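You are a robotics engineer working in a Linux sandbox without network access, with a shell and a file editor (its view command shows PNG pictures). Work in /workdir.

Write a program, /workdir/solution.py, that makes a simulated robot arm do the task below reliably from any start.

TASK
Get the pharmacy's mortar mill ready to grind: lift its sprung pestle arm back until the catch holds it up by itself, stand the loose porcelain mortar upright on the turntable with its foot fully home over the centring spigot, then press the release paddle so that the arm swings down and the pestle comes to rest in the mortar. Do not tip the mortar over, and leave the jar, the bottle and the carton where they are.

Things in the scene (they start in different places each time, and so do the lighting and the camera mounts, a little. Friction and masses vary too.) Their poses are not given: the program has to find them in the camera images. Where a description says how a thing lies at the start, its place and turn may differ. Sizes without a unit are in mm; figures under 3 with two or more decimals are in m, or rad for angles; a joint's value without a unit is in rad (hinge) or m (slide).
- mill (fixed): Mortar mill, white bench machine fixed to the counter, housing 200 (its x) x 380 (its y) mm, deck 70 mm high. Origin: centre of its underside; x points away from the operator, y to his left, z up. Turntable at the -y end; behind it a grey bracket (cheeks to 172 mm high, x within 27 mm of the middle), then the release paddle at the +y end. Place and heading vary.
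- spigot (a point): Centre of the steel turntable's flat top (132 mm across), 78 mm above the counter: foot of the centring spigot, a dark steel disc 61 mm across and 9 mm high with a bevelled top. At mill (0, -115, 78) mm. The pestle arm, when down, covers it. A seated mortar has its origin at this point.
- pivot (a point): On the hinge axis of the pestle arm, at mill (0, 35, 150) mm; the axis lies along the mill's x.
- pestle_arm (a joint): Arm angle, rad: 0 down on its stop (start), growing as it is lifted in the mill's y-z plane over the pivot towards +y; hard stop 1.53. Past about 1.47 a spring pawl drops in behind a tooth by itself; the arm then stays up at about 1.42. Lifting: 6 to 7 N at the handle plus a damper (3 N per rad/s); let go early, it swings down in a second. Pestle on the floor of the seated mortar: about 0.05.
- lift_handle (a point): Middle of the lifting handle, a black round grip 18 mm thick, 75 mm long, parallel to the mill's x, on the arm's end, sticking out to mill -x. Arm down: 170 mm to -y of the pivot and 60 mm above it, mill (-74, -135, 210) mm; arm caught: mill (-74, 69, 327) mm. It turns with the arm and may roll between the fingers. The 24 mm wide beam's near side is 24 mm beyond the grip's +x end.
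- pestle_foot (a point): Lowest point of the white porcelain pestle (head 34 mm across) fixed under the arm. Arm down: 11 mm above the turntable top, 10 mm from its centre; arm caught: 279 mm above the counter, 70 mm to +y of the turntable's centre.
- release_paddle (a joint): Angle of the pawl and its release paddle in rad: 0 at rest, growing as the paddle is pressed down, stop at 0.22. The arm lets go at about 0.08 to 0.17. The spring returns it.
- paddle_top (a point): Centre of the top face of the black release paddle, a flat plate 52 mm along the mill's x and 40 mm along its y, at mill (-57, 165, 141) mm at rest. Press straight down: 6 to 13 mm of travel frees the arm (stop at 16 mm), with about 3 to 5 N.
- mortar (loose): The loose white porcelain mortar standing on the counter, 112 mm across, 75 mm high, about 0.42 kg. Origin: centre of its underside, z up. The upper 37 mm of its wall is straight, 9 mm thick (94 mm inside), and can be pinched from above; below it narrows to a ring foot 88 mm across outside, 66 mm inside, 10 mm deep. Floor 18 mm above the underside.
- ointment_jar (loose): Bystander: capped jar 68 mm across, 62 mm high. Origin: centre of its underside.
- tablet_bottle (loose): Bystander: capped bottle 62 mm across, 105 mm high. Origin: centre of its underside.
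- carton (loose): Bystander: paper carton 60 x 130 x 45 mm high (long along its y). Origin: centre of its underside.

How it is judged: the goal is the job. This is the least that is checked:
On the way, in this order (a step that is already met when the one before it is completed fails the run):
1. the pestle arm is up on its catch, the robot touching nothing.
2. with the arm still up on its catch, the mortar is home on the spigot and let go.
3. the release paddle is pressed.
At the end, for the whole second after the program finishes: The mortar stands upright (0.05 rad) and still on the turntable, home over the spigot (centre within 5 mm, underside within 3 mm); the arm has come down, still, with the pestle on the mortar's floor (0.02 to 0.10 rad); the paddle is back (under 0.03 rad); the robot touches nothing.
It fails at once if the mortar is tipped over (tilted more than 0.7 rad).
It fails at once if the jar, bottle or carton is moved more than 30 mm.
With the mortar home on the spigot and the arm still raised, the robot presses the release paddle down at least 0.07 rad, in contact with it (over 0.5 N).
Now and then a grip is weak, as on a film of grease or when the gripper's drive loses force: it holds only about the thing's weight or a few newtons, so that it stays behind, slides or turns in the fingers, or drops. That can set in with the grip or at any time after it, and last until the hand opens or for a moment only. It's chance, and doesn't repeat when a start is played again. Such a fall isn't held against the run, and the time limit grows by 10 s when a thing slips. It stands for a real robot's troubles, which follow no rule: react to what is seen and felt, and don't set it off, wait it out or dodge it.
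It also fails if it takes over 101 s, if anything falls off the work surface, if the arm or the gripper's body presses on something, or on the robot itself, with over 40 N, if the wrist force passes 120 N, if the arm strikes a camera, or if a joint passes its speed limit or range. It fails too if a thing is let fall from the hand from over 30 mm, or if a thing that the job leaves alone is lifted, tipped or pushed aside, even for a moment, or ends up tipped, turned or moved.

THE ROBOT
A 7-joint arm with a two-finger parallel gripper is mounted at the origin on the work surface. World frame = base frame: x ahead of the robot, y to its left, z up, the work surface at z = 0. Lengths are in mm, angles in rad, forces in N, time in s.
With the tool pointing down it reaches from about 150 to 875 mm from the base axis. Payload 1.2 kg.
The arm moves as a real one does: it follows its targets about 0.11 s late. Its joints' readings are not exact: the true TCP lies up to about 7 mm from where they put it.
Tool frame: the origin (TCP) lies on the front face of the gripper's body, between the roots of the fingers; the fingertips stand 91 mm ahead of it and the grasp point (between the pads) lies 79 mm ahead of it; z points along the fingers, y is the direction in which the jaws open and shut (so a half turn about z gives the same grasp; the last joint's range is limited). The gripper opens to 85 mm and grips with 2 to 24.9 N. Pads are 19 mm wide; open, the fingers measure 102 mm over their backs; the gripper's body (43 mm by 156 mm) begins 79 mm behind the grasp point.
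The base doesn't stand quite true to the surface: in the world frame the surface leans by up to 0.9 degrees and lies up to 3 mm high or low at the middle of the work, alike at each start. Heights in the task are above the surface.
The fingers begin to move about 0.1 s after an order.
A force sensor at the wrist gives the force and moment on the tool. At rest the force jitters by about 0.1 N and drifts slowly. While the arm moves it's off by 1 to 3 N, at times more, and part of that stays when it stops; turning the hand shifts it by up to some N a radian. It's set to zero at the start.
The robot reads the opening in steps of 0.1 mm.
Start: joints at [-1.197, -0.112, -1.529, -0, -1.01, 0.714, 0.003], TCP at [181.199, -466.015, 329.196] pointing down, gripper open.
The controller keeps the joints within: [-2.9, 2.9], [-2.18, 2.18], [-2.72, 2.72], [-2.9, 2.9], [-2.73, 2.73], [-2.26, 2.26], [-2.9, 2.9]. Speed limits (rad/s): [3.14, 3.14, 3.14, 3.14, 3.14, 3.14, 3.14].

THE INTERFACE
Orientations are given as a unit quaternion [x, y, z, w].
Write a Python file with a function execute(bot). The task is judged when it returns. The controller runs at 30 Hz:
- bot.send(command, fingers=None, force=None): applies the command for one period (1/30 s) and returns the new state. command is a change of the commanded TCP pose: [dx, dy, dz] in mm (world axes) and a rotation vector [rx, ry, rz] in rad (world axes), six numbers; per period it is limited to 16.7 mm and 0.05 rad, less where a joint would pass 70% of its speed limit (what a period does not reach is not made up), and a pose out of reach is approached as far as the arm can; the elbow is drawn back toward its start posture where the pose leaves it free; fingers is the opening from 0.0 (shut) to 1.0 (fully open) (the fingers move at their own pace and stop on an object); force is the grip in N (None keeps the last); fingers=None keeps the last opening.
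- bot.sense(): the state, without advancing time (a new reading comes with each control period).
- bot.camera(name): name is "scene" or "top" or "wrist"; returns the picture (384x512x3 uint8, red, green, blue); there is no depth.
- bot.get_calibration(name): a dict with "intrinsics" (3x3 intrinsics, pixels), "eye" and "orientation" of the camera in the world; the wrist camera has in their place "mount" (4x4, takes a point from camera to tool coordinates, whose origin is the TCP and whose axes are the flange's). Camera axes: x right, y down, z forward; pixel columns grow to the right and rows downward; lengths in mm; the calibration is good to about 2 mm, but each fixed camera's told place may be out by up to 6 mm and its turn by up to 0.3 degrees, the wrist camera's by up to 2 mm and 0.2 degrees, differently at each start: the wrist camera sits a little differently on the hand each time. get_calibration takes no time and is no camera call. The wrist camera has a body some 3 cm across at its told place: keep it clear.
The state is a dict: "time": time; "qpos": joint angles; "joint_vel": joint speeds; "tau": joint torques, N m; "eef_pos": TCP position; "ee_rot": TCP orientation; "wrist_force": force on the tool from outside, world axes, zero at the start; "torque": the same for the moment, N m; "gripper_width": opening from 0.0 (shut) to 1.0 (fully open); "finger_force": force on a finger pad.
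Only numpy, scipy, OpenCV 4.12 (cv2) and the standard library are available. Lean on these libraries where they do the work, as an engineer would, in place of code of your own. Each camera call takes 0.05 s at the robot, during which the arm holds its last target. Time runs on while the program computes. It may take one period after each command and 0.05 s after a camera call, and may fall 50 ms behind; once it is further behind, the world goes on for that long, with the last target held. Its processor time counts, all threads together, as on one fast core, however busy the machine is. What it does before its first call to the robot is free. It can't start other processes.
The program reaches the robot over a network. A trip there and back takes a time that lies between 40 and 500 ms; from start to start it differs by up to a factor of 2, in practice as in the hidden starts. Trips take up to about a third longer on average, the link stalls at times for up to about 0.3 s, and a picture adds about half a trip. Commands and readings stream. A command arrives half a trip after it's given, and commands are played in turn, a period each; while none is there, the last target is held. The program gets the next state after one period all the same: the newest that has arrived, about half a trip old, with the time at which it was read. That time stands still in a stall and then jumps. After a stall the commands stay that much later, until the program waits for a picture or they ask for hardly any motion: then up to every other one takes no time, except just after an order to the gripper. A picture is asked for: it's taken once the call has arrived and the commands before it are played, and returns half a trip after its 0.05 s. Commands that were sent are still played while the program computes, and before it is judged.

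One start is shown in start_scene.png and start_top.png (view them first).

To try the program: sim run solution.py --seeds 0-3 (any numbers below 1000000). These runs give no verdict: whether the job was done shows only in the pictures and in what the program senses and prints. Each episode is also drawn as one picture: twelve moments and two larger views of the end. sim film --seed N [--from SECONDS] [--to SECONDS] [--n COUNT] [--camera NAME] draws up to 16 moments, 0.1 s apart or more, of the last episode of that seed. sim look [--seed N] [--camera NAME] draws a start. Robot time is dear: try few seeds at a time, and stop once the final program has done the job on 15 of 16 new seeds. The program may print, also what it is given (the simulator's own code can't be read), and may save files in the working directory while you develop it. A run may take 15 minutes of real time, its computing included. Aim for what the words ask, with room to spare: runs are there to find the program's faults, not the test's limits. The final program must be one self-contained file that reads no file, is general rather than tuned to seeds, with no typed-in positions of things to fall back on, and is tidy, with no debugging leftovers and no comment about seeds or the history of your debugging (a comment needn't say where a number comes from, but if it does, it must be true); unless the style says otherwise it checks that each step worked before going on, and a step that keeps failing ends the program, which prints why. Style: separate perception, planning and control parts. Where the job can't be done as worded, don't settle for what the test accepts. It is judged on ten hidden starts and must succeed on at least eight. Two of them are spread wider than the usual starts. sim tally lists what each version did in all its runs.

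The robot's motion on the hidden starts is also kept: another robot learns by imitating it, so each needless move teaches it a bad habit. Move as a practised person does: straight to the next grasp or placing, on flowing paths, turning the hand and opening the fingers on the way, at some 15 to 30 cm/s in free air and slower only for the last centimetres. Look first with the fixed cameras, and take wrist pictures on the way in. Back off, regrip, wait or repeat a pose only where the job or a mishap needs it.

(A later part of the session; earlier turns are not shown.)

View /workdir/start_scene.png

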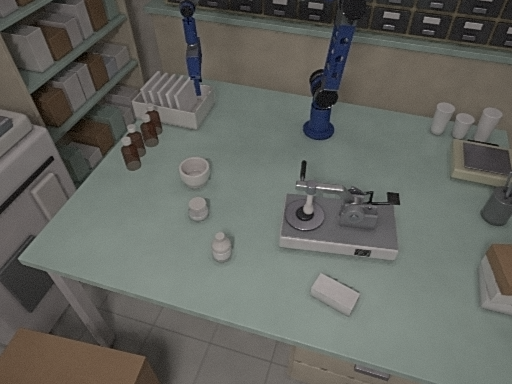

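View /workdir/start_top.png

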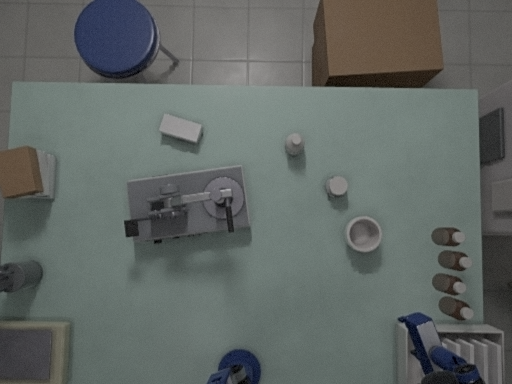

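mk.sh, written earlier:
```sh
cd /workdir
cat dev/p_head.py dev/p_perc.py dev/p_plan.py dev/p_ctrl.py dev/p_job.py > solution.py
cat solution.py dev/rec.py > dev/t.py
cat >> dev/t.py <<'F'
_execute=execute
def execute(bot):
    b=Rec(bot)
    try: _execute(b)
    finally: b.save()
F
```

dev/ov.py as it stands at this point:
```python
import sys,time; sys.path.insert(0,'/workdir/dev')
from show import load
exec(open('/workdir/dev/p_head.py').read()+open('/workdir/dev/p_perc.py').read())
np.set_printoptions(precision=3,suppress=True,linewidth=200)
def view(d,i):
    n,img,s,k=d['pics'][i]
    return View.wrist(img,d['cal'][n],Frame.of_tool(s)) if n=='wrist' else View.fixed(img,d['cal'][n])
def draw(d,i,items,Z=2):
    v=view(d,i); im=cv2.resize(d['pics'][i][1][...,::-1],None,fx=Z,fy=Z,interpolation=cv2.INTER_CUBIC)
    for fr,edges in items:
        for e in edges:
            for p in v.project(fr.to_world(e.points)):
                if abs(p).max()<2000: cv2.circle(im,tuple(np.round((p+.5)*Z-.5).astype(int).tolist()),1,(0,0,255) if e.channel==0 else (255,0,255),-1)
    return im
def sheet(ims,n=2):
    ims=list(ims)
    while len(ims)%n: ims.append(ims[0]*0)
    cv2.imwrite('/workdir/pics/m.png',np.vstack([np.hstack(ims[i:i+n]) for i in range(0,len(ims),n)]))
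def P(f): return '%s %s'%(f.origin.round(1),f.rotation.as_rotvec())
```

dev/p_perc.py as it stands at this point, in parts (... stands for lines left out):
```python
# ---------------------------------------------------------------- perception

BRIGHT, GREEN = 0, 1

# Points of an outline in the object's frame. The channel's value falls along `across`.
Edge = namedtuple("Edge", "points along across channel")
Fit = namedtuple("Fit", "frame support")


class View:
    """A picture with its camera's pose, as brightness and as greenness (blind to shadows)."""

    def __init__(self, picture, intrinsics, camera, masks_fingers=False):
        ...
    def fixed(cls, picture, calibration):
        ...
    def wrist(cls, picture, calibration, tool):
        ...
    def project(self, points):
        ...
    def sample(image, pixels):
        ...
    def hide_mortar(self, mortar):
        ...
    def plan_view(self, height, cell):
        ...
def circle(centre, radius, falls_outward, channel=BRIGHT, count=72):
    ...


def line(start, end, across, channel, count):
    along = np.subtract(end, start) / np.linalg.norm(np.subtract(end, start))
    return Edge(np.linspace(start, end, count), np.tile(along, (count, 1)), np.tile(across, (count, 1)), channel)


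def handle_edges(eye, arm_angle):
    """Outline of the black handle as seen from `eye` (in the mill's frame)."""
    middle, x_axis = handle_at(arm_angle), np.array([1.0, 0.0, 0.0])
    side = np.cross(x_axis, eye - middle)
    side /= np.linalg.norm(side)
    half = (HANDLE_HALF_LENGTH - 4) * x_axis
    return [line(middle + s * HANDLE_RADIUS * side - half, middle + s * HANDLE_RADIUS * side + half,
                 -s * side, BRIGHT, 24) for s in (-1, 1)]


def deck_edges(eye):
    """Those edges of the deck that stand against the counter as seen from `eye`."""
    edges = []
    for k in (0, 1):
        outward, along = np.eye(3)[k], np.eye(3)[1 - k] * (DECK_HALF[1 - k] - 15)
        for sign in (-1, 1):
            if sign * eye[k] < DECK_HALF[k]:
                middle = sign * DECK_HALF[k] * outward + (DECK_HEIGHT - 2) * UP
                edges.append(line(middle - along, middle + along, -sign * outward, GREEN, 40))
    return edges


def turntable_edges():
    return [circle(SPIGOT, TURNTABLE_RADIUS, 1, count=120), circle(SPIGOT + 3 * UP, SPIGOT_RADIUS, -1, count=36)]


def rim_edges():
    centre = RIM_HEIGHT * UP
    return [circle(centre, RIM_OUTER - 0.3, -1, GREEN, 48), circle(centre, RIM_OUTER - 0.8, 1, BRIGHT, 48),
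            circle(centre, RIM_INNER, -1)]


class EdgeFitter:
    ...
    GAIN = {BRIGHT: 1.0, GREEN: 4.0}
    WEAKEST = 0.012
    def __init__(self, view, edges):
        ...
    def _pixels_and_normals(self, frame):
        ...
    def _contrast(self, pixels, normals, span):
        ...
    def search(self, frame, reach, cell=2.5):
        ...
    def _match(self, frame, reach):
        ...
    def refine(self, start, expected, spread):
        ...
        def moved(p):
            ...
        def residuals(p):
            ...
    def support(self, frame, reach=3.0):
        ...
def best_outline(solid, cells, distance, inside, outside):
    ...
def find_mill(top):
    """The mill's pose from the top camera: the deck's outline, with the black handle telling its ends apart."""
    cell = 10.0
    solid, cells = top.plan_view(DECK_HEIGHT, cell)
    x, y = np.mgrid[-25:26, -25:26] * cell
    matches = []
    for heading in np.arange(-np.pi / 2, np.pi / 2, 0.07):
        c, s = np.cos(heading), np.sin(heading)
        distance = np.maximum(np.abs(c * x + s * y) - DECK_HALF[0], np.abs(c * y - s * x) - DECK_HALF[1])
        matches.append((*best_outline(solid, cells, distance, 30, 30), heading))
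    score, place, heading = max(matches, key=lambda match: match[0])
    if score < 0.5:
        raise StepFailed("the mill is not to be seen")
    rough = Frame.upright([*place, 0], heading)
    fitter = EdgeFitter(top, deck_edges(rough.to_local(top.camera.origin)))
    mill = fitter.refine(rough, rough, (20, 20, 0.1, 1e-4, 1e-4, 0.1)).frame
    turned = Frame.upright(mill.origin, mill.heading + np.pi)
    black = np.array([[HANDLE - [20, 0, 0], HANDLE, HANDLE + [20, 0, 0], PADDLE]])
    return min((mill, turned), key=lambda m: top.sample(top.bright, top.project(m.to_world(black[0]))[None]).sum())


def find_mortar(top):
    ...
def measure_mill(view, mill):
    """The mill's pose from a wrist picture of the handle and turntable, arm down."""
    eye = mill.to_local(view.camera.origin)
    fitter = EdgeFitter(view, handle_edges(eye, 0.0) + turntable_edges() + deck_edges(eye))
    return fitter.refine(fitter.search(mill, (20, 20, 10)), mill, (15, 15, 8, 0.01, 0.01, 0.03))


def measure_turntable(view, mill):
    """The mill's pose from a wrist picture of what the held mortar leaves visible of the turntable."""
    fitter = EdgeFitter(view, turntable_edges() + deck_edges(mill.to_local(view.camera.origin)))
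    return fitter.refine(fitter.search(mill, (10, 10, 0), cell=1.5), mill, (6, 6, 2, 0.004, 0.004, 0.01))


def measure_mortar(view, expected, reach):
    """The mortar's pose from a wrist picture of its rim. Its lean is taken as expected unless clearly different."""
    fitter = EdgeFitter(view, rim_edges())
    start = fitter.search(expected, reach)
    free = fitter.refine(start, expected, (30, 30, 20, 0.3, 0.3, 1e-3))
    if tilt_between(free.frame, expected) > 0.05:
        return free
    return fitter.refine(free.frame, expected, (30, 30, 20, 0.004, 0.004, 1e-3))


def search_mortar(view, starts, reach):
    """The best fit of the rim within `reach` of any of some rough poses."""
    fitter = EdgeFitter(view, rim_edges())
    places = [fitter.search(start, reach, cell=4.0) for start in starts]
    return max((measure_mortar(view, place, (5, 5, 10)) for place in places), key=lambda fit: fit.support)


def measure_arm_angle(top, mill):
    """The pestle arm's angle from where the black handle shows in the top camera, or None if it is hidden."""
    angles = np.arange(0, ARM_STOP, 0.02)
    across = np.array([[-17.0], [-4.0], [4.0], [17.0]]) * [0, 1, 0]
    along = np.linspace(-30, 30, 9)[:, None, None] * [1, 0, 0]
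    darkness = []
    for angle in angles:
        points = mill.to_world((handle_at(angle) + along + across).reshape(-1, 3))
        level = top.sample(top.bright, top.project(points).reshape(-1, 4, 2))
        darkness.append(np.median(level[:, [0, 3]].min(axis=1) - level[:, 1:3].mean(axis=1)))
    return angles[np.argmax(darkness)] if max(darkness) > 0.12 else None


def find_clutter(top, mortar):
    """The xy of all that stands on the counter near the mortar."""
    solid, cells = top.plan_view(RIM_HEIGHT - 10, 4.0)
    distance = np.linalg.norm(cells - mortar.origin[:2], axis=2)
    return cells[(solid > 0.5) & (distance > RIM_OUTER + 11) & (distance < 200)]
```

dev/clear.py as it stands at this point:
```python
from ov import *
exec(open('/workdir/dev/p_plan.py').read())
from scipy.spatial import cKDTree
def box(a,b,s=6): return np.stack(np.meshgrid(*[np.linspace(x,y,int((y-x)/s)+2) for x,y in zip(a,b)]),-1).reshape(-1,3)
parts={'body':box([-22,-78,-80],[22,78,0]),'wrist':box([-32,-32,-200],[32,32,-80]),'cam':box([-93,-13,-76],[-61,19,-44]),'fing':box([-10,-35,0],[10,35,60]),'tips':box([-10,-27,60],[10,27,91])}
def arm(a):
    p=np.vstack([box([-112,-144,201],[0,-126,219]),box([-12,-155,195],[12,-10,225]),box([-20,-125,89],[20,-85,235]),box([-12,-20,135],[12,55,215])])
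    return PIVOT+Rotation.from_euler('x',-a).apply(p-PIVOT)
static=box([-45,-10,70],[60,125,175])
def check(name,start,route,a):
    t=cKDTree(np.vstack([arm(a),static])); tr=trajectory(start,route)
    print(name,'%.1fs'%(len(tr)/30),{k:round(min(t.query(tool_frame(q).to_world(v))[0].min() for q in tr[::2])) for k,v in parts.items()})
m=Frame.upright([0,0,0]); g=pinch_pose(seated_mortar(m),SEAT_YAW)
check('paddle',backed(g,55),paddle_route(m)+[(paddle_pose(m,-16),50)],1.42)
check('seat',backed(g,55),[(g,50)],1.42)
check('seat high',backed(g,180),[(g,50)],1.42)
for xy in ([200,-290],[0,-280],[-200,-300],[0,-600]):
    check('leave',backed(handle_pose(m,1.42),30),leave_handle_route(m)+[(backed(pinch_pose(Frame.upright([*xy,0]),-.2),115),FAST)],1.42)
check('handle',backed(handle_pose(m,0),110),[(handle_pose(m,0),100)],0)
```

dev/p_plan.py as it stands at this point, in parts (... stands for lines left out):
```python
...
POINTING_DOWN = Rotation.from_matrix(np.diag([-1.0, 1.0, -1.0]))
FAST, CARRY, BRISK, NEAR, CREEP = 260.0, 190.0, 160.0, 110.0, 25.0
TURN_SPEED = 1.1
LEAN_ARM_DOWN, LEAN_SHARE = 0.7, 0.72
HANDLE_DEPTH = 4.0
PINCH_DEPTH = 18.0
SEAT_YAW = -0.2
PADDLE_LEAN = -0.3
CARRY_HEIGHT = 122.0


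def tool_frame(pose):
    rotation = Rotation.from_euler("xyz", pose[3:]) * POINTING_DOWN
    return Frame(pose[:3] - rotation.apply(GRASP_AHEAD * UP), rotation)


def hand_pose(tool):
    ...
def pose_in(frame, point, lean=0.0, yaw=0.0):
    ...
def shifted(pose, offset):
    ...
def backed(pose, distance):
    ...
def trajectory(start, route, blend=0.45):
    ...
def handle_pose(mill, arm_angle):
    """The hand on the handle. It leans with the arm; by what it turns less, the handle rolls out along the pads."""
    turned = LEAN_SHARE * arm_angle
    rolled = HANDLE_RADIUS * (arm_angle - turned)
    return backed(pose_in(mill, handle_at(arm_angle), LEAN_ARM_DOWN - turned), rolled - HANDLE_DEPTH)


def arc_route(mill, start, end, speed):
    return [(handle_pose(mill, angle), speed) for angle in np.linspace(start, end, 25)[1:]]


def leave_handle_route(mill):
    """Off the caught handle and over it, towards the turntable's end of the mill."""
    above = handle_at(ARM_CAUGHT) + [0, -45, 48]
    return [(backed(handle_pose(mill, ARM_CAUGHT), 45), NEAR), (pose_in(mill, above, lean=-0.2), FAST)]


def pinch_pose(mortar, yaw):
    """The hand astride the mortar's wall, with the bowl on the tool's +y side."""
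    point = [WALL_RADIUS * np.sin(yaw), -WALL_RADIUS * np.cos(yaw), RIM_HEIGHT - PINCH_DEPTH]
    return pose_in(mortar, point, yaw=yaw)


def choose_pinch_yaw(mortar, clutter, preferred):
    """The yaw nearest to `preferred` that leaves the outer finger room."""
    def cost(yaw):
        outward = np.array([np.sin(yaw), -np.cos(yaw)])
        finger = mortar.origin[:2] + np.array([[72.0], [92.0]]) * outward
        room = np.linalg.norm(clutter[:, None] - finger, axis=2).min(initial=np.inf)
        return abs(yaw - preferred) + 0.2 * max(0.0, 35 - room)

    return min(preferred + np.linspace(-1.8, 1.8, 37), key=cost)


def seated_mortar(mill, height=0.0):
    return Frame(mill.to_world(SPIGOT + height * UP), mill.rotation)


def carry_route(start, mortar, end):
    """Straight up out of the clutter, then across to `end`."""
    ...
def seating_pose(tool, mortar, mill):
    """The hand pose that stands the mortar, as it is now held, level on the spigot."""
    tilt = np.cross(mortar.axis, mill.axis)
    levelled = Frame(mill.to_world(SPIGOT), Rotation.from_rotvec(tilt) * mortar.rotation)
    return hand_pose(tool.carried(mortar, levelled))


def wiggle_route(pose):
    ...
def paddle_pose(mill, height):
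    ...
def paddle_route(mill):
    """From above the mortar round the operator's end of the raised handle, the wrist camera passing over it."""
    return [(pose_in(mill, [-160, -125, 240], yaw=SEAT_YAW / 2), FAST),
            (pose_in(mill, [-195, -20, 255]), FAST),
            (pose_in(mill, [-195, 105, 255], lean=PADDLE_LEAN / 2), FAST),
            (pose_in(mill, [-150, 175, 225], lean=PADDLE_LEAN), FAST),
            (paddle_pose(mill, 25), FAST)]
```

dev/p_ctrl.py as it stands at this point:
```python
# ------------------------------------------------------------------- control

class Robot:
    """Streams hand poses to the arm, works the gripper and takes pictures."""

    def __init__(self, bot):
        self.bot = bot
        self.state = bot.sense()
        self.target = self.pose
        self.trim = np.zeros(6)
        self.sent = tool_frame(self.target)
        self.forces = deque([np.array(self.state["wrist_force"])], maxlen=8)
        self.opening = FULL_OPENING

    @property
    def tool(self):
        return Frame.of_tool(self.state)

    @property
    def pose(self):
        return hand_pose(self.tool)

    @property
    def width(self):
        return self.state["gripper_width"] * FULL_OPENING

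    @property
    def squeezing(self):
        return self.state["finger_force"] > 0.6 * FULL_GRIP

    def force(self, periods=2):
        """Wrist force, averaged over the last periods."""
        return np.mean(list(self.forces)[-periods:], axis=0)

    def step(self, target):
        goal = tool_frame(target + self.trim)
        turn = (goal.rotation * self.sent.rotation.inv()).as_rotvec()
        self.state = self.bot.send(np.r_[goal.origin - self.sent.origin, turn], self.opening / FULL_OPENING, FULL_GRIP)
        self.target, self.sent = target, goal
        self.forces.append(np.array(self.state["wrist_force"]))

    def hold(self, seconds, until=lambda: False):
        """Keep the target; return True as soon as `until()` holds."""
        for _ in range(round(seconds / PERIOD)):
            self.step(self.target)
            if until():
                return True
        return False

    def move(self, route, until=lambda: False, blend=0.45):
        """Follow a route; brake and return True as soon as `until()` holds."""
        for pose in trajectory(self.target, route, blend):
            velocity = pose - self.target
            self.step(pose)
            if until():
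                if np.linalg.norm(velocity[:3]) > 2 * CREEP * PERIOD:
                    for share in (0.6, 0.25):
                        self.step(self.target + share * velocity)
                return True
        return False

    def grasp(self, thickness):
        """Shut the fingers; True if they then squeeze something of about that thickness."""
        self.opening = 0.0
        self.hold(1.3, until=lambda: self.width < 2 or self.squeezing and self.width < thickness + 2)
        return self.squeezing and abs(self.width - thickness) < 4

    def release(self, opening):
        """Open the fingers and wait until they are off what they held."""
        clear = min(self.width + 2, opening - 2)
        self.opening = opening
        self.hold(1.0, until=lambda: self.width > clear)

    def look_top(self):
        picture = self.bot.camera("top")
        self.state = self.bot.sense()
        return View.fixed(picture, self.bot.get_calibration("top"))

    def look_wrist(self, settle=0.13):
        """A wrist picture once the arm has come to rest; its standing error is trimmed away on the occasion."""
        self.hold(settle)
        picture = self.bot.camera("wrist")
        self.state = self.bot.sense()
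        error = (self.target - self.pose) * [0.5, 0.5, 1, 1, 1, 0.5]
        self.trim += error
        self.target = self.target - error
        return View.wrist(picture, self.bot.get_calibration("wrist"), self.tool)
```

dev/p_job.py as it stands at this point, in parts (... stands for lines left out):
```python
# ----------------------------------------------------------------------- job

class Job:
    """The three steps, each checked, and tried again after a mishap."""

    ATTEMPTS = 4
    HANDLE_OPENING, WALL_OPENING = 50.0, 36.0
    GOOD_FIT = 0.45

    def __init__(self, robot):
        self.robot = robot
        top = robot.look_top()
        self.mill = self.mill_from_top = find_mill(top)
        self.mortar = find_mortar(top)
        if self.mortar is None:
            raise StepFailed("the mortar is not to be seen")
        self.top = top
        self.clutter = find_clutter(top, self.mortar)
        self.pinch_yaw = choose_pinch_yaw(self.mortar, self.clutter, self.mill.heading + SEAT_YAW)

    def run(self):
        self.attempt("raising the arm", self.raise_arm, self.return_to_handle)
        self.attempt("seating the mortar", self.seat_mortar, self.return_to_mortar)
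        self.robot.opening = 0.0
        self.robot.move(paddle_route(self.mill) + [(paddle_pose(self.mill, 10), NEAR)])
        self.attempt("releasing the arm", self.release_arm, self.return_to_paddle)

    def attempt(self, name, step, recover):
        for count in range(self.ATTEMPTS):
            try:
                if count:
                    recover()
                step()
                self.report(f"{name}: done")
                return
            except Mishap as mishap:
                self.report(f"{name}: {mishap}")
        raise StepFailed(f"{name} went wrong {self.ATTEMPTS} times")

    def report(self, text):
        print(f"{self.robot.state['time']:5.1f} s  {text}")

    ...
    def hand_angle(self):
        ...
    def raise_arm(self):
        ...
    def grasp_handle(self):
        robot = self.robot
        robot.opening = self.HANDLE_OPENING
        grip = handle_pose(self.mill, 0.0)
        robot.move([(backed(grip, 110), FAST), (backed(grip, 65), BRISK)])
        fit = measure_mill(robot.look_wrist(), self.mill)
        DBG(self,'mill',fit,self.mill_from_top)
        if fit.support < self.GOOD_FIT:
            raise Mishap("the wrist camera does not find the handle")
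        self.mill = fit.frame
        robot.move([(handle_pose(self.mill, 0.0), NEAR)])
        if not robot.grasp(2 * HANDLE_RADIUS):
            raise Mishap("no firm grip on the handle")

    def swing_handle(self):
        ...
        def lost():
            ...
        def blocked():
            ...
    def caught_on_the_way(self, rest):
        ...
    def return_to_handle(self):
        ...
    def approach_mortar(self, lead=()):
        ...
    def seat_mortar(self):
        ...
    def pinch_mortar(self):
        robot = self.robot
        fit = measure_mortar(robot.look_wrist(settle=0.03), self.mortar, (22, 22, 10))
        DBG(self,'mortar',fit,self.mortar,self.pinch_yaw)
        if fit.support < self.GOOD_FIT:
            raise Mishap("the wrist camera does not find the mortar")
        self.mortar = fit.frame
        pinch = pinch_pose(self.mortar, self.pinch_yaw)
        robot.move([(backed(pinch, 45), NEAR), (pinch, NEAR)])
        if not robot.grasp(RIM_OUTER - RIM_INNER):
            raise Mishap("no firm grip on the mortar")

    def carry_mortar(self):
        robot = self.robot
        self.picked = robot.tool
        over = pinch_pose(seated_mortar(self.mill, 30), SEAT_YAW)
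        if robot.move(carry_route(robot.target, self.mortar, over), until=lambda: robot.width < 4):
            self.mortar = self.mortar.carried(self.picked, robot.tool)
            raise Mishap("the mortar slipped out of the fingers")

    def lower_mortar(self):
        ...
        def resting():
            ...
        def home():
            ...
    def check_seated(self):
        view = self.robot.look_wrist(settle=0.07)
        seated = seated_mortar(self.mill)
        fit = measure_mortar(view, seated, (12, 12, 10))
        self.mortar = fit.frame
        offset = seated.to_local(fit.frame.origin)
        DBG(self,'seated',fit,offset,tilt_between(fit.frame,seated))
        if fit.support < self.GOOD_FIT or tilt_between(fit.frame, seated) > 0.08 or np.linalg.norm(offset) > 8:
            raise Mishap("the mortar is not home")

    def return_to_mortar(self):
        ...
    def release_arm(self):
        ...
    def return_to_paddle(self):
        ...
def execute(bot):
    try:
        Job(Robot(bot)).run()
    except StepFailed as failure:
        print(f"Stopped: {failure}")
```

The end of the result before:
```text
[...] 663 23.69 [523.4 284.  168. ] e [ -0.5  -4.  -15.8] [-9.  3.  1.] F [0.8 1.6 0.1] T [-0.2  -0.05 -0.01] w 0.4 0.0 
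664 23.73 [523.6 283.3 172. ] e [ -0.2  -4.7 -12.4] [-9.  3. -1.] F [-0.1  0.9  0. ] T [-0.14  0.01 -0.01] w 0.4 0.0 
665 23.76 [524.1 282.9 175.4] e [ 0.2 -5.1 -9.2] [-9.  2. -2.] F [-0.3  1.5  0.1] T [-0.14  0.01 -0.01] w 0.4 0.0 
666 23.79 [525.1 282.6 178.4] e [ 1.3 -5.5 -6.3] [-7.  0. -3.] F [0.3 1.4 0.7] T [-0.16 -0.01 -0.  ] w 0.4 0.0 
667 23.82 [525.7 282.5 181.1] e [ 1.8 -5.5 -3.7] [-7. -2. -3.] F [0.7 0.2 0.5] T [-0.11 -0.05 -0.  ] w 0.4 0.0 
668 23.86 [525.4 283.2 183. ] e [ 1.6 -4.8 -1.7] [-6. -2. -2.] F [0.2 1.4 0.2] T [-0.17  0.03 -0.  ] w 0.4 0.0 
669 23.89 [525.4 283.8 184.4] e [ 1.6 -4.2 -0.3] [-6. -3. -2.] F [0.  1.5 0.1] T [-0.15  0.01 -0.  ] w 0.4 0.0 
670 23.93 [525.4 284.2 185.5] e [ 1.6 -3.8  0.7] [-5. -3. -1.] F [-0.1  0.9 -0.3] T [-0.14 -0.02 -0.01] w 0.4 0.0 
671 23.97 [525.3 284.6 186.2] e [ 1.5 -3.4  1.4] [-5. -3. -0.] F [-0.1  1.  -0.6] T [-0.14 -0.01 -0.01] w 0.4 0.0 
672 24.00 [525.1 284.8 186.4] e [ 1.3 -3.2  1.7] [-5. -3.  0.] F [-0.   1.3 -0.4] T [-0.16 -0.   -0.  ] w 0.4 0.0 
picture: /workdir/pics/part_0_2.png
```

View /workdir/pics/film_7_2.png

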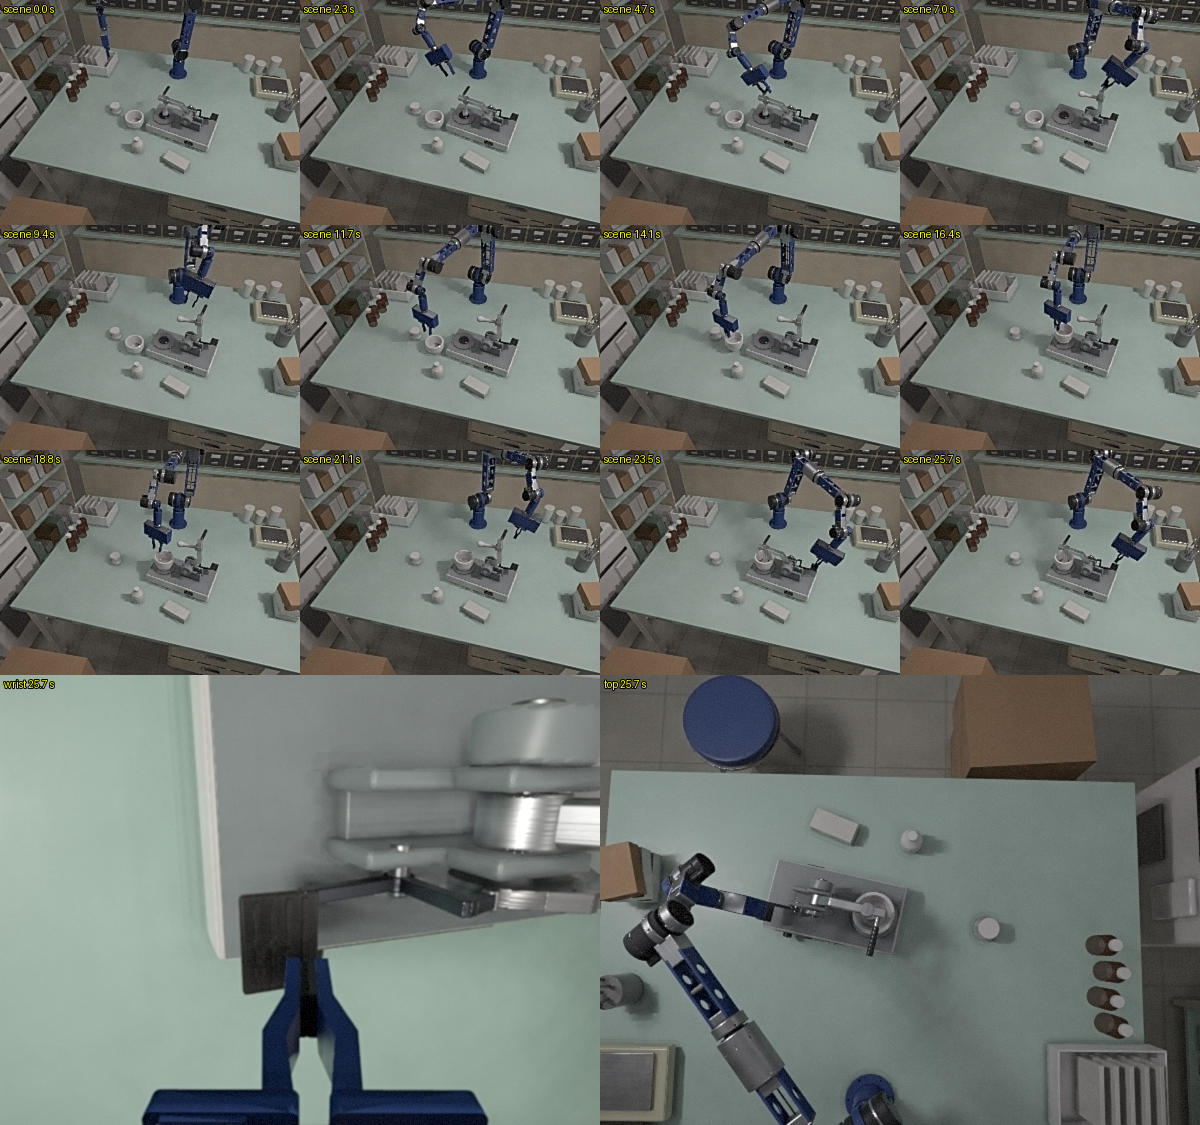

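```bash
cd /workdir; cat > dev/o4.py <<'E'
from ov import *
for k,idx in ((0,(2,4,6)),(1,(1,)),(2,(1,4,5)),(3,(1,4,5)),(4,(1,4,5))):
    d=load(k); m0=find_mill(view(d,0)); m1=measure_mill(view(d,idx[0]),m0).frame
    for i in idx:
        v=view(d,i); eye=m1.to_local(v.camera.origin)
        pr=Frame(np.r_[m1.origin[:2],-1.5],Rotation.from_euler('zxy',[m1.heading,-.006,-.007]))
        if k>0 and i>1:
            f=measure_mortar(v,Frame(pr.to_world(SPIGOT+(30 if i==4 else 0)*UP),pr.rotation),(10,10,10)); v.hide_mortar(f.frame)
            E={'tt':turntable_edges()[0]}
        else: E=dict(zip(['h1','h2','tt','sp'],handle_edges(eye,0)+turntable_edges()))
        for e in deck_edges(eye): E['d%d%d'%(-e.across[0,0],-e.across[0,1])]=e
        F=EdgeFitter(v,list(E.values())); f=F.refine(F.search(pr,(12,12,0),1.5),pr,(15,15,.02,1e-4,1e-4,.03))
        o=''
        for n,e in E.items():
            G=EdgeFitter(v,[e]); pix,nn,found,off=G._match(f.frame,4)
            sc=np.linalg.norm(f.frame.to_world(e.points)-v.camera.origin,axis=1).mean()/355
            if found.sum()>5: o+=' %s %.1fmm(%d)'%(n,np.median(off[found])*sc,found.sum())
        print(k,i,f.frame.origin.round(1),round(f.support,2),o)
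E
cd dev; python3 o4.py
```

```text
0 2 [567.6 102.6  -1.5] 0.7  h1 0.5mm(24) h2 1.0mm(24) tt -0.3mm(112) sp 0.5mm(35) d-10 0.9mm(36) d10 3.9mm(12) d01 3.7mm(10)
0 4 [567.  105.8  -1.5] 0.75  h1 2.2mm(24) h2 -0.2mm(24) tt -0.3mm(110) sp 0.5mm(22) d-10 1.5mm(32) d0-1 0.5mm(37)
0 6 [566.7 109.6  -1.5] 0.45  h1 2.4mm(24) h2 0.6mm(24) tt -1.7mm(96) sp 0.3mm(21) d-10 1.6mm(33) d10 1.9mm(15) d0-1 5.0mm(14)
1 1 [568.4 100.7  -1.5] 0.72  h1 0.8mm(24) h2 0.6mm(24) tt -0.2mm(108) sp 0.2mm(36) d-10 1.2mm(37) d01 2.1mm(14)
2 1 [542.6  96.6  -1.5] 0.65  h1 1.2mm(24) h2 0.5mm(24) tt -0.5mm(112) sp 0.5mm(31) d-10 0.9mm(33) d01 3.1mm(7)
2 4 [538.8  98.6  -1.5] 0.92  tt 0.1mm(50) d10 0.2mm(17) d0-1 -0.2mm(32)
2 5 [538.6  99.5  -1.5] 0.82  tt -0.2mm(49) d10 0.2mm(20) d0-1 -0.2mm(32)
3 1 [550.1 104.   -1.5] 0.61  h1 1.3mm(24) h2 0.5mm(24) tt -0.9mm(118) sp 0.5mm(31) d-10 0.7mm(34) d01 2.7mm(11)
3 4 [546.2 106.9  -1.5] 0.92  tt 0.0mm(49) d10 0.4mm(17) d0-1 -0.2mm(32)
3 5 [545.4 108.1  -1.5] 0.85  tt 0.0mm(50) d10 0.5mm(20) d0-1 -0.2mm(33)
4 1 [562.7 192.1  -1.5] 0.71  h1 0.6mm(24) h2 0.6mm(24) tt -0.7mm(99) sp -0.1mm(32) d-10 0.7mm(34) d01 -0.6mm(8)
4 4 [560.1 193.6  -1.5] 0.91  tt 0.0mm(48) d10 0.2mm(18) d0-1 0.0mm(37)
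4 5 [558.9 194.1  -1.5] 0.81  tt 0.0mm(47) d10 0.0mm(19) d0-1 -0.2mm(33)
```

```bash
cd /workdir; python3 - <<'E'
s=open('dev/p_perc.py').read()
s=s.replace('''BRIGHT, GREEN = 0, 1
''','''BRIGHT, GREEN = 0, 1
ROUNDING = 0.7  # Rounded edges show this far inside their nominal outline.
LEVEL = 3e-4  # The spread of a tilt that a fit is to leave alone.
''')
s=s.replace('''    side /= np.linalg.norm(side)
    half = (HANDLE_HALF_LENGTH - 4) * x_axis
    return [line(middle + s * HANDLE_RADIUS * side - half, middle + s * HANDLE_RADIUS * side + half,
                 -s * side, BRIGHT, 24) for s in (-1, 1)]''','''    side /= np.linalg.norm(side)
    half, radius = (HANDLE_HALF_LENGTH - 4) * x_axis, (HANDLE_RADIUS - ROUNDING) * side
    return [line(middle + s * radius - half, middle + s * radius + half, -s * side, BRIGHT, 24) for s in (-1, 1)]''')
s=s.replace('''def handle_edges(eye, arm_angle):
    """Outline of the black handle as seen from `eye` (in the mill's frame)."""
    middle, x_axis = handle_at(arm_angle), np.array''','''def handle_edges(eye):
    """Outline of the lowered black handle as seen from `eye` (in the mill's frame)."""
    middle, x_axis = HANDLE, np.array''').replace("handle_edges(eye, 0.0)","handle_edges(eye)")
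s=s.replace("sign * DECK_HALF[k] * outward + (DECK_HEIGHT - 2) * UP","sign * (DECK_HALF[k] - ROUNDING) * outward + (DECK_HEIGHT - 3) * UP")
s=s.replace("""    return [circle(SPIGOT, TURNTABLE_RADIUS, 1, count=120), circle(SPIGOT + 3 * UP, SPIGOT_RADIUS, -1, count=36)]""",
"""    return [circle(SPIGOT, TURNTABLE_RADIUS - ROUNDING / 2, 1, count=120),
            circle(SPIGOT + 3 * UP, SPIGOT_RADIUS - ROUNDING / 2, -1, count=36)]""")
s=s.replace("RIM_OUTER - 0.3","RIM_OUTER - ROUNDING / 2").replace("RIM_OUTER - 0.8","RIM_OUTER - ROUNDING")
s=s.replace("(20, 20, 0.1, 1e-4, 1e-4, 0.1)","(20, 20, 0.1, LEVEL, LEVEL, 0.1)").replace("(15, 15, 8, 0.01, 0.01, 0.03)","(15, 15, 3, LEVEL, LEVEL, 0.03)").replace("(6, 6, 2, 0.004, 0.004, 0.01)","(6, 6, 0.7, LEVEL, LEVEL, 0.01)")
s=s.replace("(30, 30, 20, 0.004, 0.004, 1e-3)","(30, 30, 20, 5 * LEVEL, 5 * LEVEL, LEVEL)").replace("0.3, 0.3, 1e-3","0.3, 0.3, LEVEL")
s=s.replace('''    black = np.array([[HANDLE - [20, 0, 0], HANDLE, HANDLE + [20, 0, 0], PADDLE]])
    return min((mill, turned), key=lambda m: top.sample(top.bright, top.project(m.to_world(black[0]))[None]).sum())''','''    black = np.array([HANDLE - [20, 0, 0], HANDLE, HANDLE + [20, 0, 0], PADDLE])
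    return min((mill, turned), key=lambda m: top.sample(top.bright, top.project(m.to_world(black))[None]).sum())''')
i=s.index('def search_mortar'); j=s.index('def measure_arm_angle')
s=s[:i]+'''def search_mortar(view, guesses, reach):
    """The best fit of the rim within `reach` of any of some guessed poses."""
    fitter = EdgeFitter(view, rim_edges())
    places = [fitter.search(guess, reach, cell=4.0) for guess in guesses]
    return max((measure_mortar(view, place, (5, 5, 10)) for place in places), key=lambda fit: fit.support)


def measure_held_mortar(view, tool, expected):
    """The pose of the mortar in the hand, allowing for its having slid or sagged in the fingers."""
    fit = measure_mortar(view, expected, (8, 8, 10))
    if fit.support > 0.58:
        return fit
    pinch = Frame(tool.to_world(GRASP_AHEAD * UP), tool.rotation)
    guesses = [expected.carried(pinch, Frame(pinch.origin - 10 * UP, pinch.rotation * Rotation.from_euler("x", sag)))
               for sag in (0.0, 0.17, 0.34, 0.5)]
    return max(fit, search_mortar(view, guesses, (8, 8, 16)), key=lambda fit: fit.support)


'''+s[j:]
s=s.replace('''    """The xy of all that stands on the counter near the mortar."""
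    solid, cells = top.plan_view(RIM_HEIGHT - 10, 4.0)
    distance = np.linalg.norm(cells - mortar.origin[:2], axis=2)
    return cells[(solid > 0.5) & (distance > RIM_OUTER + 11) & (distance < 200)]''','''    """The xy of all that stands on the counter, but for the mortar."""
    solid, cells = top.plan_view(RIM_HEIGHT - 10, 4.0)
    return cells[(solid > 0.5) & (np.linalg.norm(cells - mortar.origin[:2], axis=2) > RIM_OUTER + 11)]''')
open('dev/p_perc.py','w').write(s)

s=open('dev/p_plan.py').read()
i=s.index('def choose_pinch_yaw'); j=s.index('def seated_mortar')
s=s[:i]+'''def choose_pinch_yaw(mortar, mill, clutter):
    """The yaw nearest to the one for seating that leaves the outer finger and the hand room."""
    preferred = mill.heading + SEAT_YAW
    _, y, z = mill.to_local(mortar.origin)
    if z > DECK_HEIGHT / 2:
        near_pestle = y > SPIGOT[1] + 15
        return preferred - 1.0 if near_pestle else preferred
    clutter = clutter[np.linalg.norm(clutter - mortar.origin[:2], axis=1) < 140]

    def cost(yaw):
        finger = mortar.origin[:2] + np.outer([72.0, 92.0], [np.sin(yaw), -np.cos(yaw)])
        room = np.linalg.norm(clutter[:, None] - finger, axis=2).min(initial=np.inf)
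        return abs(yaw - preferred) + 0.2 * max(0.0, 35 - room)

    return min(preferred + np.linspace(-1.8, 1.8, 37), key=cost)


'''+s[j:]
s=s.replace('''    """The hand pose that stands the mortar, as it is now held, level on the spigot."""
    tilt = np.cross(mortar.axis, mill.axis)
''','''    """The hand pose that stands the mortar, as it is now held, on the spigot, levelled as far as is safe."""
    tilt = np.cross(mortar.axis, mill.axis)
    tilt *= min(1.0, MOST_LEVELLING / (np.linalg.norm(tilt) + 1e-9))
''').replace("CARRY_HEIGHT = 122.0","CARRY_HEIGHT = 122.0\nMOST_LEVELLING = 0.35")
s=s.replace('''def arc_route(mill, start, end, speed):
    return [(handle_pose(mill, angle), speed) for''','''def arc_route(mill, start, end, speed, clearance=0.0):
    return [(backed(handle_pose(mill, angle), clearance), speed) for''')
s=s.replace('''def leave_handle_route''','''def approach_route(grasp, look_from):
    """Into line with a grasp and along it to the distance from which the wrist camera looks."""
    return [(backed(grasp, look_from + 42), FAST), (backed(grasp, look_from), BRISK)]


def leave_handle_route''')
open('dev/p_plan.py','w').write(s)

s=open('dev/p_ctrl.py').read()
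i=s.index('    def grasp'); j=s.index('    def release')
s=s[:i]+'''    def grasp(self, thickness):
        """Shut the fingers; True if they squeeze something of about that thickness. A feeble grip is made afresh."""
        for _ in range(2):
            self.opening = 0.0
            self.hold(1.0, until=lambda: self.width < 2 or self.squeezing and self.width < thickness + 3)
            if abs(self.width - thickness) > 4:
                return False
            if self.squeezing:
                return True
            self.release(thickness + 20)
            self.hold(0.1)
        return False

'''+s[j:]
open('dev/p_ctrl.py','w').write(s)
E
cat > dev/p_job.py <<'E'
# ----------------------------------------------------------------------- job

class Job:
    """The three steps, each checked, and tried again after a mishap."""

    ATTEMPTS = 5
    HANDLE_OPENING, WALL_OPENING = 50.0, 36.0
    HANDLE_LOOK, MORTAR_LOOK = 65.0, 75.0
    GOOD_FIT = 0.45

    def __init__(self, robot):
        self.robot = robot
        top = robot.look_top()
        self.mill = self.mill_from_top = find_mill(top)
        self.mortar = find_mortar(top)
        if self.mortar is None:
            raise StepFailed("the mortar is not to be seen")
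        self.clutter = find_clutter(top, self.mortar)
        self.pinch_yaw = choose_pinch_yaw(self.mortar, self.mill, self.clutter)
        self.press_depth = 19.0

    def run(self):
        self.approach_handle()
        self.attempt("raising the arm", self.raise_arm, self.return_to_handle)
        self.attempt("seating the mortar", self.seat_mortar, self.return_to_mortar)
        self.approach_paddle()
        self.attempt("releasing the arm", self.release_arm, self.return_to_paddle)

    def attempt(self, name, step, recover):
        for count in range(self.ATTEMPTS):
            try:
                if count:
                    recover()
                step()
                self.report(f"{name}: done")
                return
            except Mishap as mishap:
                self.report(f"{name}: {mishap}")
        raise StepFailed(f"{name} went wrong {self.ATTEMPTS} times")

    def report(self, text):
        print(f"{self.robot.state['time']:5.1f} s  {text}")

    def seen_arm_angle(self):
        angle = measure_arm_angle(self.robot.look_top(), self.mill_from_top)
        DBG(self,'angle',angle)
        return angle

    # Step 1: the pestle arm onto its catch.

    def hand_angle(self):
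        return arm_angle_at(self.mill.to_local(self.robot.pose[:3]))

    def approach_handle(self, lead=()):
        self.robot.opening = self.HANDLE_OPENING
        self.robot.move([*lead, *approach_route(handle_pose(self.mill, 0.0), self.HANDLE_LOOK)])

    def raise_arm(self):
        """Ends above the mortar, where the robot no longer hides the raised handle from the top camera."""
        self.grasp_handle()
        felt_right = self.swing_handle()
        self.robot.release(max(self.HANDLE_OPENING - 8, self.robot.width + 10))
        self.approach_mortar(leave_handle_route(self.mill))
        angle = self.seen_arm_angle()
        if not (felt_right if angle is None else angle > ARM_CAUGHT - 0.3):
            raise Mishap("the catch does not hold the arm")

    def grasp_handle(self):
        robot = self.robot
        fit = measure_mill(robot.look_wrist(), self.mill)
        DBG(self,'mill',fit,self.mill_from_top)
        if fit.support < self.GOOD_FIT:
            raise Mishap("the wrist camera does not find the handle")
        self.mill = fit.frame
        robot.move([(handle_pose(self.mill, 0.0), NEAR)])
        if not robot.grasp(2 * HANDLE_RADIUS):
            raise Mishap("no firm grip on the handle")

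    def swing_handle(self):
        """Swing the arm to its stop and ease it onto the catch; True if the grip held throughout."""
        robot, mill = self.robot, self.mill
        rest = robot.force()

        def lost():
            return robot.width < HANDLE_RADIUS

        def resisted(limit):
            return np.linalg.norm(robot.force() - rest) > limit

        # The robot gives under the load, so it aims beyond the stop and goes by its readings.
        robot.move(arc_route(mill, 0.0, 1.42, CARRY) + arc_route(mill, 1.42, ARM_STOP + 0.19, 60.0),
                   until=lambda: lost() or resisted(35) or self.hand_angle() > ARM_STOP - 0.055)
        robot.hold(0.3, until=lambda: lost() or self.hand_angle() > ARM_STOP - 0.025)
        DBG(self,'top',self.hand_angle(),arm_angle_at(mill.to_local(robot.target[:3])),robot.force()-rest,robot.width)
        held = abs(robot.width - 2 * HANDLE_RADIUS) < 5 and self.hand_angle() > ARM_CAUGHT
        if not held and not lost():
            robot.move(arc_route(mill, self.hand_angle(), 0.0, NEAR), until=lambda: lost() or resisted(20))
        if self.hand_angle() < ARM_CAUGHT - 0.25 or lost() and self.hand_angle() < ARM_CAUGHT:
            raise Mishap("the grip on the handle gave way")
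        robot.move([(handle_pose(mill, ARM_CAUGHT), NEAR)], blend=0.3)
        return held

    def return_to_handle(self):
        """Back to where the wrist camera looks at the lowered handle, keeping out of the arm's swing."""
        robot, angle = self.robot, self.hand_angle()
        robot.release(max(self.HANDLE_OPENING, robot.width + 10))
        if np.linalg.norm(self.mill.to_local(robot.pose[:3]) - handle_at(angle)) < 80 and angle > -0.3:
            robot.move(arc_route(self.mill, angle, 0.0, FAST, self.HANDLE_LOOK))
        else:
            self.approach_handle([(shifted(robot.target, 90 * UP), FAST)])

    # Step 2: the mortar onto the spigot.

    def approach_mortar(self, lead=()):
        self.robot.opening = self.WALL_OPENING
        self.robot.move([*lead, *approach_route(pinch_pose(self.mortar, self.pinch_yaw), self.MORTAR_LOOK)])

    def seat_mortar(self):
        self.pinch_mortar()
        self.carry_mortar()
        self.lower_mortar()
        self.let_go_of_mortar()
        self.check_seated()

    def pinch_mortar(self):
        robot = self.robot
        fit = measure_mortar(robot.look_wrist(settle=0.03), self.mortar, (22, 22, 10))
        DBG(self,'mortar',fit,self.mortar,self.pinch_yaw)
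        if fit.support < self.GOOD_FIT:
            raise Mishap("the wrist camera does not find the mortar")
        self.mortar = fit.frame
        pinch = pinch_pose(self.mortar, self.pinch_yaw)
        robot.move([(backed(pinch, 45), NEAR), (pinch, NEAR)])
        if not robot.grasp(RIM_OUTER - RIM_INNER):
            self.let_go_of_mortar()
            raise Mishap("no firm grip on the mortar")

    def carry_mortar(self):
        """Carry the mortar to above the spigot; if the grip loosens short of the deck, put it back instead."""
        robot = self.robot
        start, tool, width = robot.target, robot.tool, robot.width

        def carried():
            return self.mortar.carried(tool, robot.tool)

        def lost():
            return robot.width < 4

        def loose():
            short_of_deck = self.mill.to_local(carried().origin)[1] < -DECK_HALF[1] - RIM_OUTER
            return short_of_deck and (robot.width > width + 3 or not robot.squeezing)

        over = pinch_pose(seated_mortar(self.mill, 30), SEAT_YAW)
        if robot.move(carry_route(start, self.mortar, over), until=lambda: lost() or loose()) and not lost():
            above = np.r_[start[:2], robot.target[2], start[3:]]
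            if not robot.move([(above, CARRY), (start, NEAR)], until=lost, blend=0.3):
                self.let_go_of_mortar()
                raise Mishap("the grip on the mortar loosened")
        self.mortar = carried()
        if lost():
            raise Mishap("the mortar slipped out of the fingers")
        self.carried_by = robot.tool

    def lower_mortar(self):
        """See the mortar and the turntable in one picture, line them up and lower until the weight is off."""
        robot = self.robot
        view = robot.look_wrist()
        self.mortar = self.mortar.carried(self.carried_by, robot.tool)
        held = measure_held_mortar(view, robot.tool, self.mortar)
        DBG(self,'held',held,self.mortar,robot.width)
        if robot.width < 4:
            raise Mishap("the mortar slipped out of the fingers")
        if held.support > self.GOOD_FIT:
            self.mortar = held.frame
        view.hide_mortar(self.mortar)
        fit = measure_turntable(view, self.mill)
        DBG(self,'tt',fit,fit.frame.to_world(SPIGOT)-self.mill.to_world(SPIGOT))
        if fit.support > self.GOOD_FIT:
            self.mill = fit.frame
        seat = seating_pose(robot.tool, self.mortar, self.mill)
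        carrying = robot.force(4)[2]

        def resting():
            return robot.force()[2] - carrying > 3.5

        def home():
            return robot.pose[2] - seat[2] < 4.0

        robot.move([(shifted(seat, 15 * UP), NEAR / 2), (shifted(seat, -8 * UP), CREEP)], until=resting, blend=0.3)
        DBG(self,'contact',(robot.pose-seat)[:3],robot.force()[2]-carrying)
        if not robot.hold(0.3, until=home) and robot.width > 4:
            robot.move(wiggle_route(robot.target), until=home, blend=0.2)
            DBG(self,'wiggle',(robot.pose-seat)[:3])
            robot.move([(np.r_[robot.pose[:3] - 3 * UP, seat[3:]], NEAR / 2)], blend=0.2)
        self.mortar = seated_mortar(self.mill)

    def let_go_of_mortar(self):
        robot = self.robot
        robot.release(max(self.WALL_OPENING, robot.width + 10))
        robot.move([(backed(robot.target, 65), BRISK)])

    def check_seated(self):
        seated = seated_mortar(self.mill)
        fit = measure_mortar(self.robot.look_wrist(settle=0.07), seated, (12, 12, 10))
        offset = seated.to_local(fit.frame.origin)
        DBG(self,'seated',fit,offset,tilt_between(fit.frame,seated))
        if (fit.support < self.GOOD_FIT or tilt_between(fit.frame, seated) > 0.07
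                or np.hypot(*offset[:2]) > 6 or offset[2] > 6):
            raise Mishap("the mortar is not home")

    def return_to_mortar(self):
        """Find the mortar again, on the counter or on the mill, and go to where the wrist camera looks at it."""
        robot = self.robot
        robot.opening = self.WALL_OPENING
        self.mortar = self.relocate_mortar()
        self.pinch_yaw = choose_pinch_yaw(self.mortar, self.mill, self.clutter)
        look = backed(pinch_pose(self.mortar, self.pinch_yaw), self.MORTAR_LOOK)
        height = max(look[2], robot.target[2])
        robot.move([(np.r_[robot.target[:2], height, robot.target[3:]], BRISK),
                    (np.r_[look[:2], height, look[3:]], FAST), (look, BRISK)])
        robot.hold(0.1)

    def relocate_mortar(self):
        """Look for the mortar near where it was last: from here, then from higher up, then with the top camera."""
        robot = self.robot
        last = self.mortar.origin[:2]
        guesses = [Frame.upright([*last, height]) for height in (0.0, SPIGOT[2])]
        higher = np.r_[pinch_pose(guesses[0], robot.target[5])[:2], 290.0, 0.0, 0.0, robot.target[5]]
        for route, reach in (([], 50), ([(higher, FAST)], 130)):
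            robot.move(route)
            fit = search_mortar(robot.look_wrist(), guesses, (reach, reach, 0))
            DBG(self,'search',fit)
            if fit.support > 0.6:
                return fit.frame
        robot.move([(pose_in(self.mill, [-330, -300, 290]), FAST)])
        mortar = find_mortar(robot.look_top())
        if mortar is None:
            raise StepFailed("the mortar cannot be found standing anywhere")
        return mortar

    # Step 3: the release paddle.

    def approach_paddle(self):
        self.robot.opening = 0.0
        self.robot.move(paddle_route(self.mill))

    def release_arm(self):
        robot = self.robot
        free = robot.force(4)[2]
        robot.move([(paddle_pose(self.mill, -self.press_depth), 1.6 * CREEP)],
                   until=lambda: robot.force()[2] - free > 8, blend=0.2)
        robot.hold(0.2)
        DBG(self,'paddle',self.mill.to_local(robot.tool.to_world(TIP_AHEAD*UP))-PADDLE,robot.force()[2]-free)
        robot.move([(paddle_pose(self.mill, 45), NEAR)])
        for _ in range(3):
            robot.hold(0.3)
            angle = self.seen_arm_angle()
            if angle is not None and angle < ARM_ON_MORTAR + 0.13:
                return
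        raise Mishap("the arm has not come down into the mortar")

    def return_to_paddle(self):
        self.press_depth += 5
        self.robot.move([(paddle_pose(self.mill, 12), NEAR)])


def execute(bot):
    try:
        Job(Robot(bot)).run()
    except StepFailed as failure:
        print(f"Stopped: {failure}")
E
python3 - <<'E'
s=open('/workdir/dev/p_plan.py').read()
s=s.replace("(paddle_pose(mill, 25), FAST)]","(paddle_pose(mill, 28), FAST), (paddle_pose(mill, 10), NEAR)]")
open('/workdir/dev/p_plan.py','w').write(s)
E
cat > dev/o5.py <<'E'
from ov import *
for k in (1,2,3,4):
    d=load(k); m0=find_mill(view(d,0)); f1=measure_mill(view(d,1),m0); m1=f1.frame; print(k,P(m0),P(m1),round(f1.support,2))
    for i in (4,6 if k==1 else 5):
        v=view(d,i); f=measure_mortar(v,Frame(m1.to_world(SPIGOT+(27 if i==4 else 0)*UP),m1.rotation),(10,10,10)); v.hide_mortar(f.frame); g=measure_turntable(v,m1)
        print('   ',P(f.frame),round(f.support,2),P(g.frame),round(g.support,2),(g.frame.to_local(f.frame.origin)-SPIGOT).round(1))
E
cd dev; python3 o5.py
```

```text
1 [566.  106.7   0. ] [-0.    -0.    -0.243] [567.9 101.1  -1.1] [-0.     0.    -0.255] 0.73
    [537.9 -10.  100.4] [-0.001 -0.001 -0.255] 0.65 [565.7 103.4   0.1] [-0.     0.    -0.248] 0.97 [ 0.9 -1.8 22.3]
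    [539.3  -8.1  78.9] [ 0.     0.    -0.255] 0.75 [566.7 104.1  -2. ] [-0.     0.    -0.255] 0.82 [ 1.7 -0.6  2.9]
2 [534.5  95.7   0. ] [ 0.    -0.     0.039] [542.3  97.1  -1. ] [-0.   -0.    0.02] 0.72
    [541.6 -15.7 103.3] [-0.001 -0.001  0.02 ] 0.74 [539.2  98.5   0.1] [-0.    -0.     0.037] 0.96 [-1.8  0.7 25.2]
    [543.  -14.4  78.7] [-0.   -0.    0.02] 0.79 [540.   99.7  -1.2] [-0.    -0.     0.029] 0.85 [-0.3  0.8  1.9]
3 [549.2 108.9   0. ] [ 0.    -0.    -0.204] [549.6 105.1  -2.6] [-0.     0.    -0.224] 0.74
    [523.6  -5.  100.7] [-0.001 -0.    -0.224] 0.73 [546.7 106.7  -1.7] [-0.     0.    -0.212] 0.96 [ 1.   0.9 24.4]
    [522.4  -3.9  77.5] [-0.001 -0.001 -0.224] 0.79 [546.9 107.7  -3.7] [-0.     0.    -0.218] 0.88 [0.1 0.8 3.1]
4 [550.5 201.9   0. ] [-0.    0.    0.23] [562.4 192.5  -0.4] [-0.     0.     0.208] 0.73
    [586.8  85.3 103.2] [-0.001 -0.     0.208] 0.57 [560.5 193.6  -0.1] [-0.     0.     0.215] 0.91 [ 2.6  3.5 25.3]
    [585.5  82.2  78. ] [-0.    -0.     0.208] 0.84 [559.7 194.4  -0.8] [-0.     0.     0.217] 0.82 [ 0.9 -0.1  0.8]
```

```bash
cd /workdir; sed -i 's/(15, 15, 3, LEVEL, LEVEL, 0.03)/(15, 15, 3, 2 * LEVEL, 2 * LEVEL, 0.002)/' dev/p_perc.py; cd dev; python3 o5.py; cd ..; bash dev/mk.sh; sim run dev/t.py --seeds 7-9
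```

```text
1 [566.  106.7   0. ] [-0.    -0.    -0.243] [567.2 101.2  -0.9] [-0.001  0.    -0.248] 0.72
    [538.  -10.  100.4] [-0.002 -0.    -0.248] 0.61 [565.5 103.3   0.3] [-0.001  0.    -0.246] 0.96 [ 0.9 -1.8 22. ]
    [539.2  -8.2  78.8] [-0.001  0.    -0.248] 0.77 [566.5 104.1  -1.7] [-0.001  0.    -0.253] 0.8 [ 1.6 -0.6  2.4]
2 [534.5  95.7   0. ] [ 0.    -0.     0.039] [540.7  97.   -0.5] [-0.001  0.     0.034] 0.68
    [541.5 -15.5 103. ] [-0.002 -0.001  0.034] 0.74 [539.   98.4   0.6] [-0.001  0.     0.039] 0.97 [-1.8  0.9 24.3]
    [543.1 -14.6  78.8] [-0.001 -0.001  0.034] 0.79 [539.6  99.6  -0.6] [-0.001  0.     0.033] 0.87 [-0.3  0.7  1.3]
3 [549.2 108.9   0. ] [ 0.    -0.    -0.204] [548.2 105.5  -3.1] [-0.002  0.001 -0.211] 0.74
    [523.6  -5.2 100.9] [-0.002  0.    -0.211] 0.74 [546.5 106.5  -2.1] [-0.002  0.001 -0.211] 0.94 [ 0.9  0.8 24.8]
    [522.3  -4.   77.5] [-0.002 -0.    -0.211] 0.8 [546.5 107.6  -4. ] [-0.002  0.001 -0.214] 0.93 [0.1 0.6 3.3]
4 [550.5 201.9   0. ] [-0.    0.    0.23] [561.3 192.2   0.3] [-0.001  0.     0.22 ] 0.64
    [586.8  85.2 103.3] [-0.002 -0.     0.22 ] 0.6 [560.3 193.5   0.4] [-0.002  0.     0.217] 0.9 [ 2.6  3.4 24.7]
    [585.4  82.2  77.9] [-0.002 -0.     0.22 ] 0.88 [559.2 194.    0.8] [-0.002  0.     0.223] 0.79 [ 0.9  0.  -1.1]
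seed 7: ran (26.76 s, 0.15 s of it while the program computed)
  peaks (forces smoothed over 0.04 s; joint_speed as a share of its limit): {'wrist_N': 12.85, 'joint_speed': 0.37}
  printed:
       3.43 mill [567.5 183.7  -0.3][-0.001  0.    -0.137] s0.58 [559.6 181.    0. ][ 0.    -0.    -0.131]
       7.40 top 1.512 1.631 [ 1.  -5.1  2.3] 17.615
       12.06 angle None
     12.1 s  raising the arm: done
       12.30 mortar [ 619.8 -195.2    1.6][-0.001 -0.001  0.   ] s0.93 [ 615. -195.    0.][0. 0. 0.] -0.331
       17.06 held [554.3  68.9 105.8][-0.002  0.    -0.017] s0.77 [552.1  68.9 107.7][-0.001  0.001 -0.017] 9.908
       17.06 tt [566.  186.1   0.5][-0.001  0.    -0.137] s0.94 [-1.5  2.3  0.9]
       18.43 contact [ 0.8  0.1 -3.1] 4.376
       19.88 seated [551.2  71.8  78.1][-0.002 -0.    -0.137] s0.86 [ 1.  -0.3 -0.6] 0.001
     19.9 s  seating the mortar: done
       23.84 paddle [  0.1   1.9 -18.3] 2.937
       25.41 angle 0.100
     25.4 s  releasing the arm: done
    saved 007_1843
seed 8: ran (29.11 s, 0.23 s of it while the program computed)
  peaks (forces smoothed over 0.04 s; joint_speed as a share of its limit): {'wrist_N': 11.81, 'joint_speed': 0.59}
  printed:
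       3.54 mill [553.2 196.1  -1. ][-0.002  0.     0.133] s0.69 [547.6 193.9   0. ][ 0.    -0.     0.142]
       7.39 top 1.515 1.620 [ 2.6 -6.   5.6] 17.615
       12.81 angle None
     12.8 s  raising the arm: done
       13.02 mortar [ 358.  -449.3    1.1][-0.001 -0.     0.   ] s0.80 [ 357. -450.    0.][0. 0. 0.] -0.058
       19.48 held [565.2  83.6 107.6][ 0.     0.001 -0.006] s0.54 [567.4  83.9 107.1][ 0.001  0.002 -0.006] 8.945
       19.48 tt [551.4 197.1  -0.1][-0.002  0.     0.14 ] s0.99 [-1.1  1.2  0.9]
       20.87 contact [ 0.5 -0.4 -1.7] 4.073
       22.25 seated [568.3  83.   77.7][-0.002 -0.001  0.14 ] s0.73 [ 0.8 -0.6 -0.4] 0.001
     22.2 s  seating the mortar: done
       26.25 paddle [  0.2   1.6 -17.7] 3.979
       27.77 angle 0.100
     27.8 s  releasing the arm: done
    saved 006_5357
seed 9: ran (26.34 s, 0.28 s of it while the program computed)
  peaks (forces smoothed over 0.04 s; joint_speed as a share of its limit): {'wrist_N': 12.25, 'joint_speed': 0.3}
  printed:
       3.33 mill [580.3 103.5  -1.5][-0.002  0.     0.132] s0.62 [579.9 108.7   0. ][0.    0.    0.139]
       7.27 top 1.508 1.631 [ 2.4 -6.  -0. ] 17.615
       11.53 angle 1.420
     11.5 s  raising the arm: done
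       11.81 mortar [ 561.  -231.5    0.6][-0. -0. -0.] s0.94 [ 564. -225.    0.][0. 0. 0.] -0.061
       16.45 held [596.5 -12.7 106.8][-0.002 -0.004 -0.006] s0.50 [596.3 -12.1 106.8][-0.001 -0.003 -0.006] 8.945
       16.45 tt [578.7 103.2  -0.2][-0.002  0.     0.129] s0.94 [-1.9 -0.3  1.4]
       17.88 contact [ 0.4  0.8 -0.8] 3.599
       19.39 seated [594.1 -10.5  77.9][-0.002 -0.     0.129] s0.60 [ 0.5  0.1 -0.1] 0.001
     19.4 s  seating the mortar: done
       23.39 paddle [  0.7   2.5 -16.8] 6.084
       24.98 angle 0.080
     25.0 s  releasing the arm: done
    saved 005_3197
seed 7 drawn, picture: /workdir/pics/film_10_7.png
seed 8 drawn, picture: /workdir/pics/film_10_8.png
seed 9 drawn, picture: /workdir/pics/film_10_9.png
3 run
```

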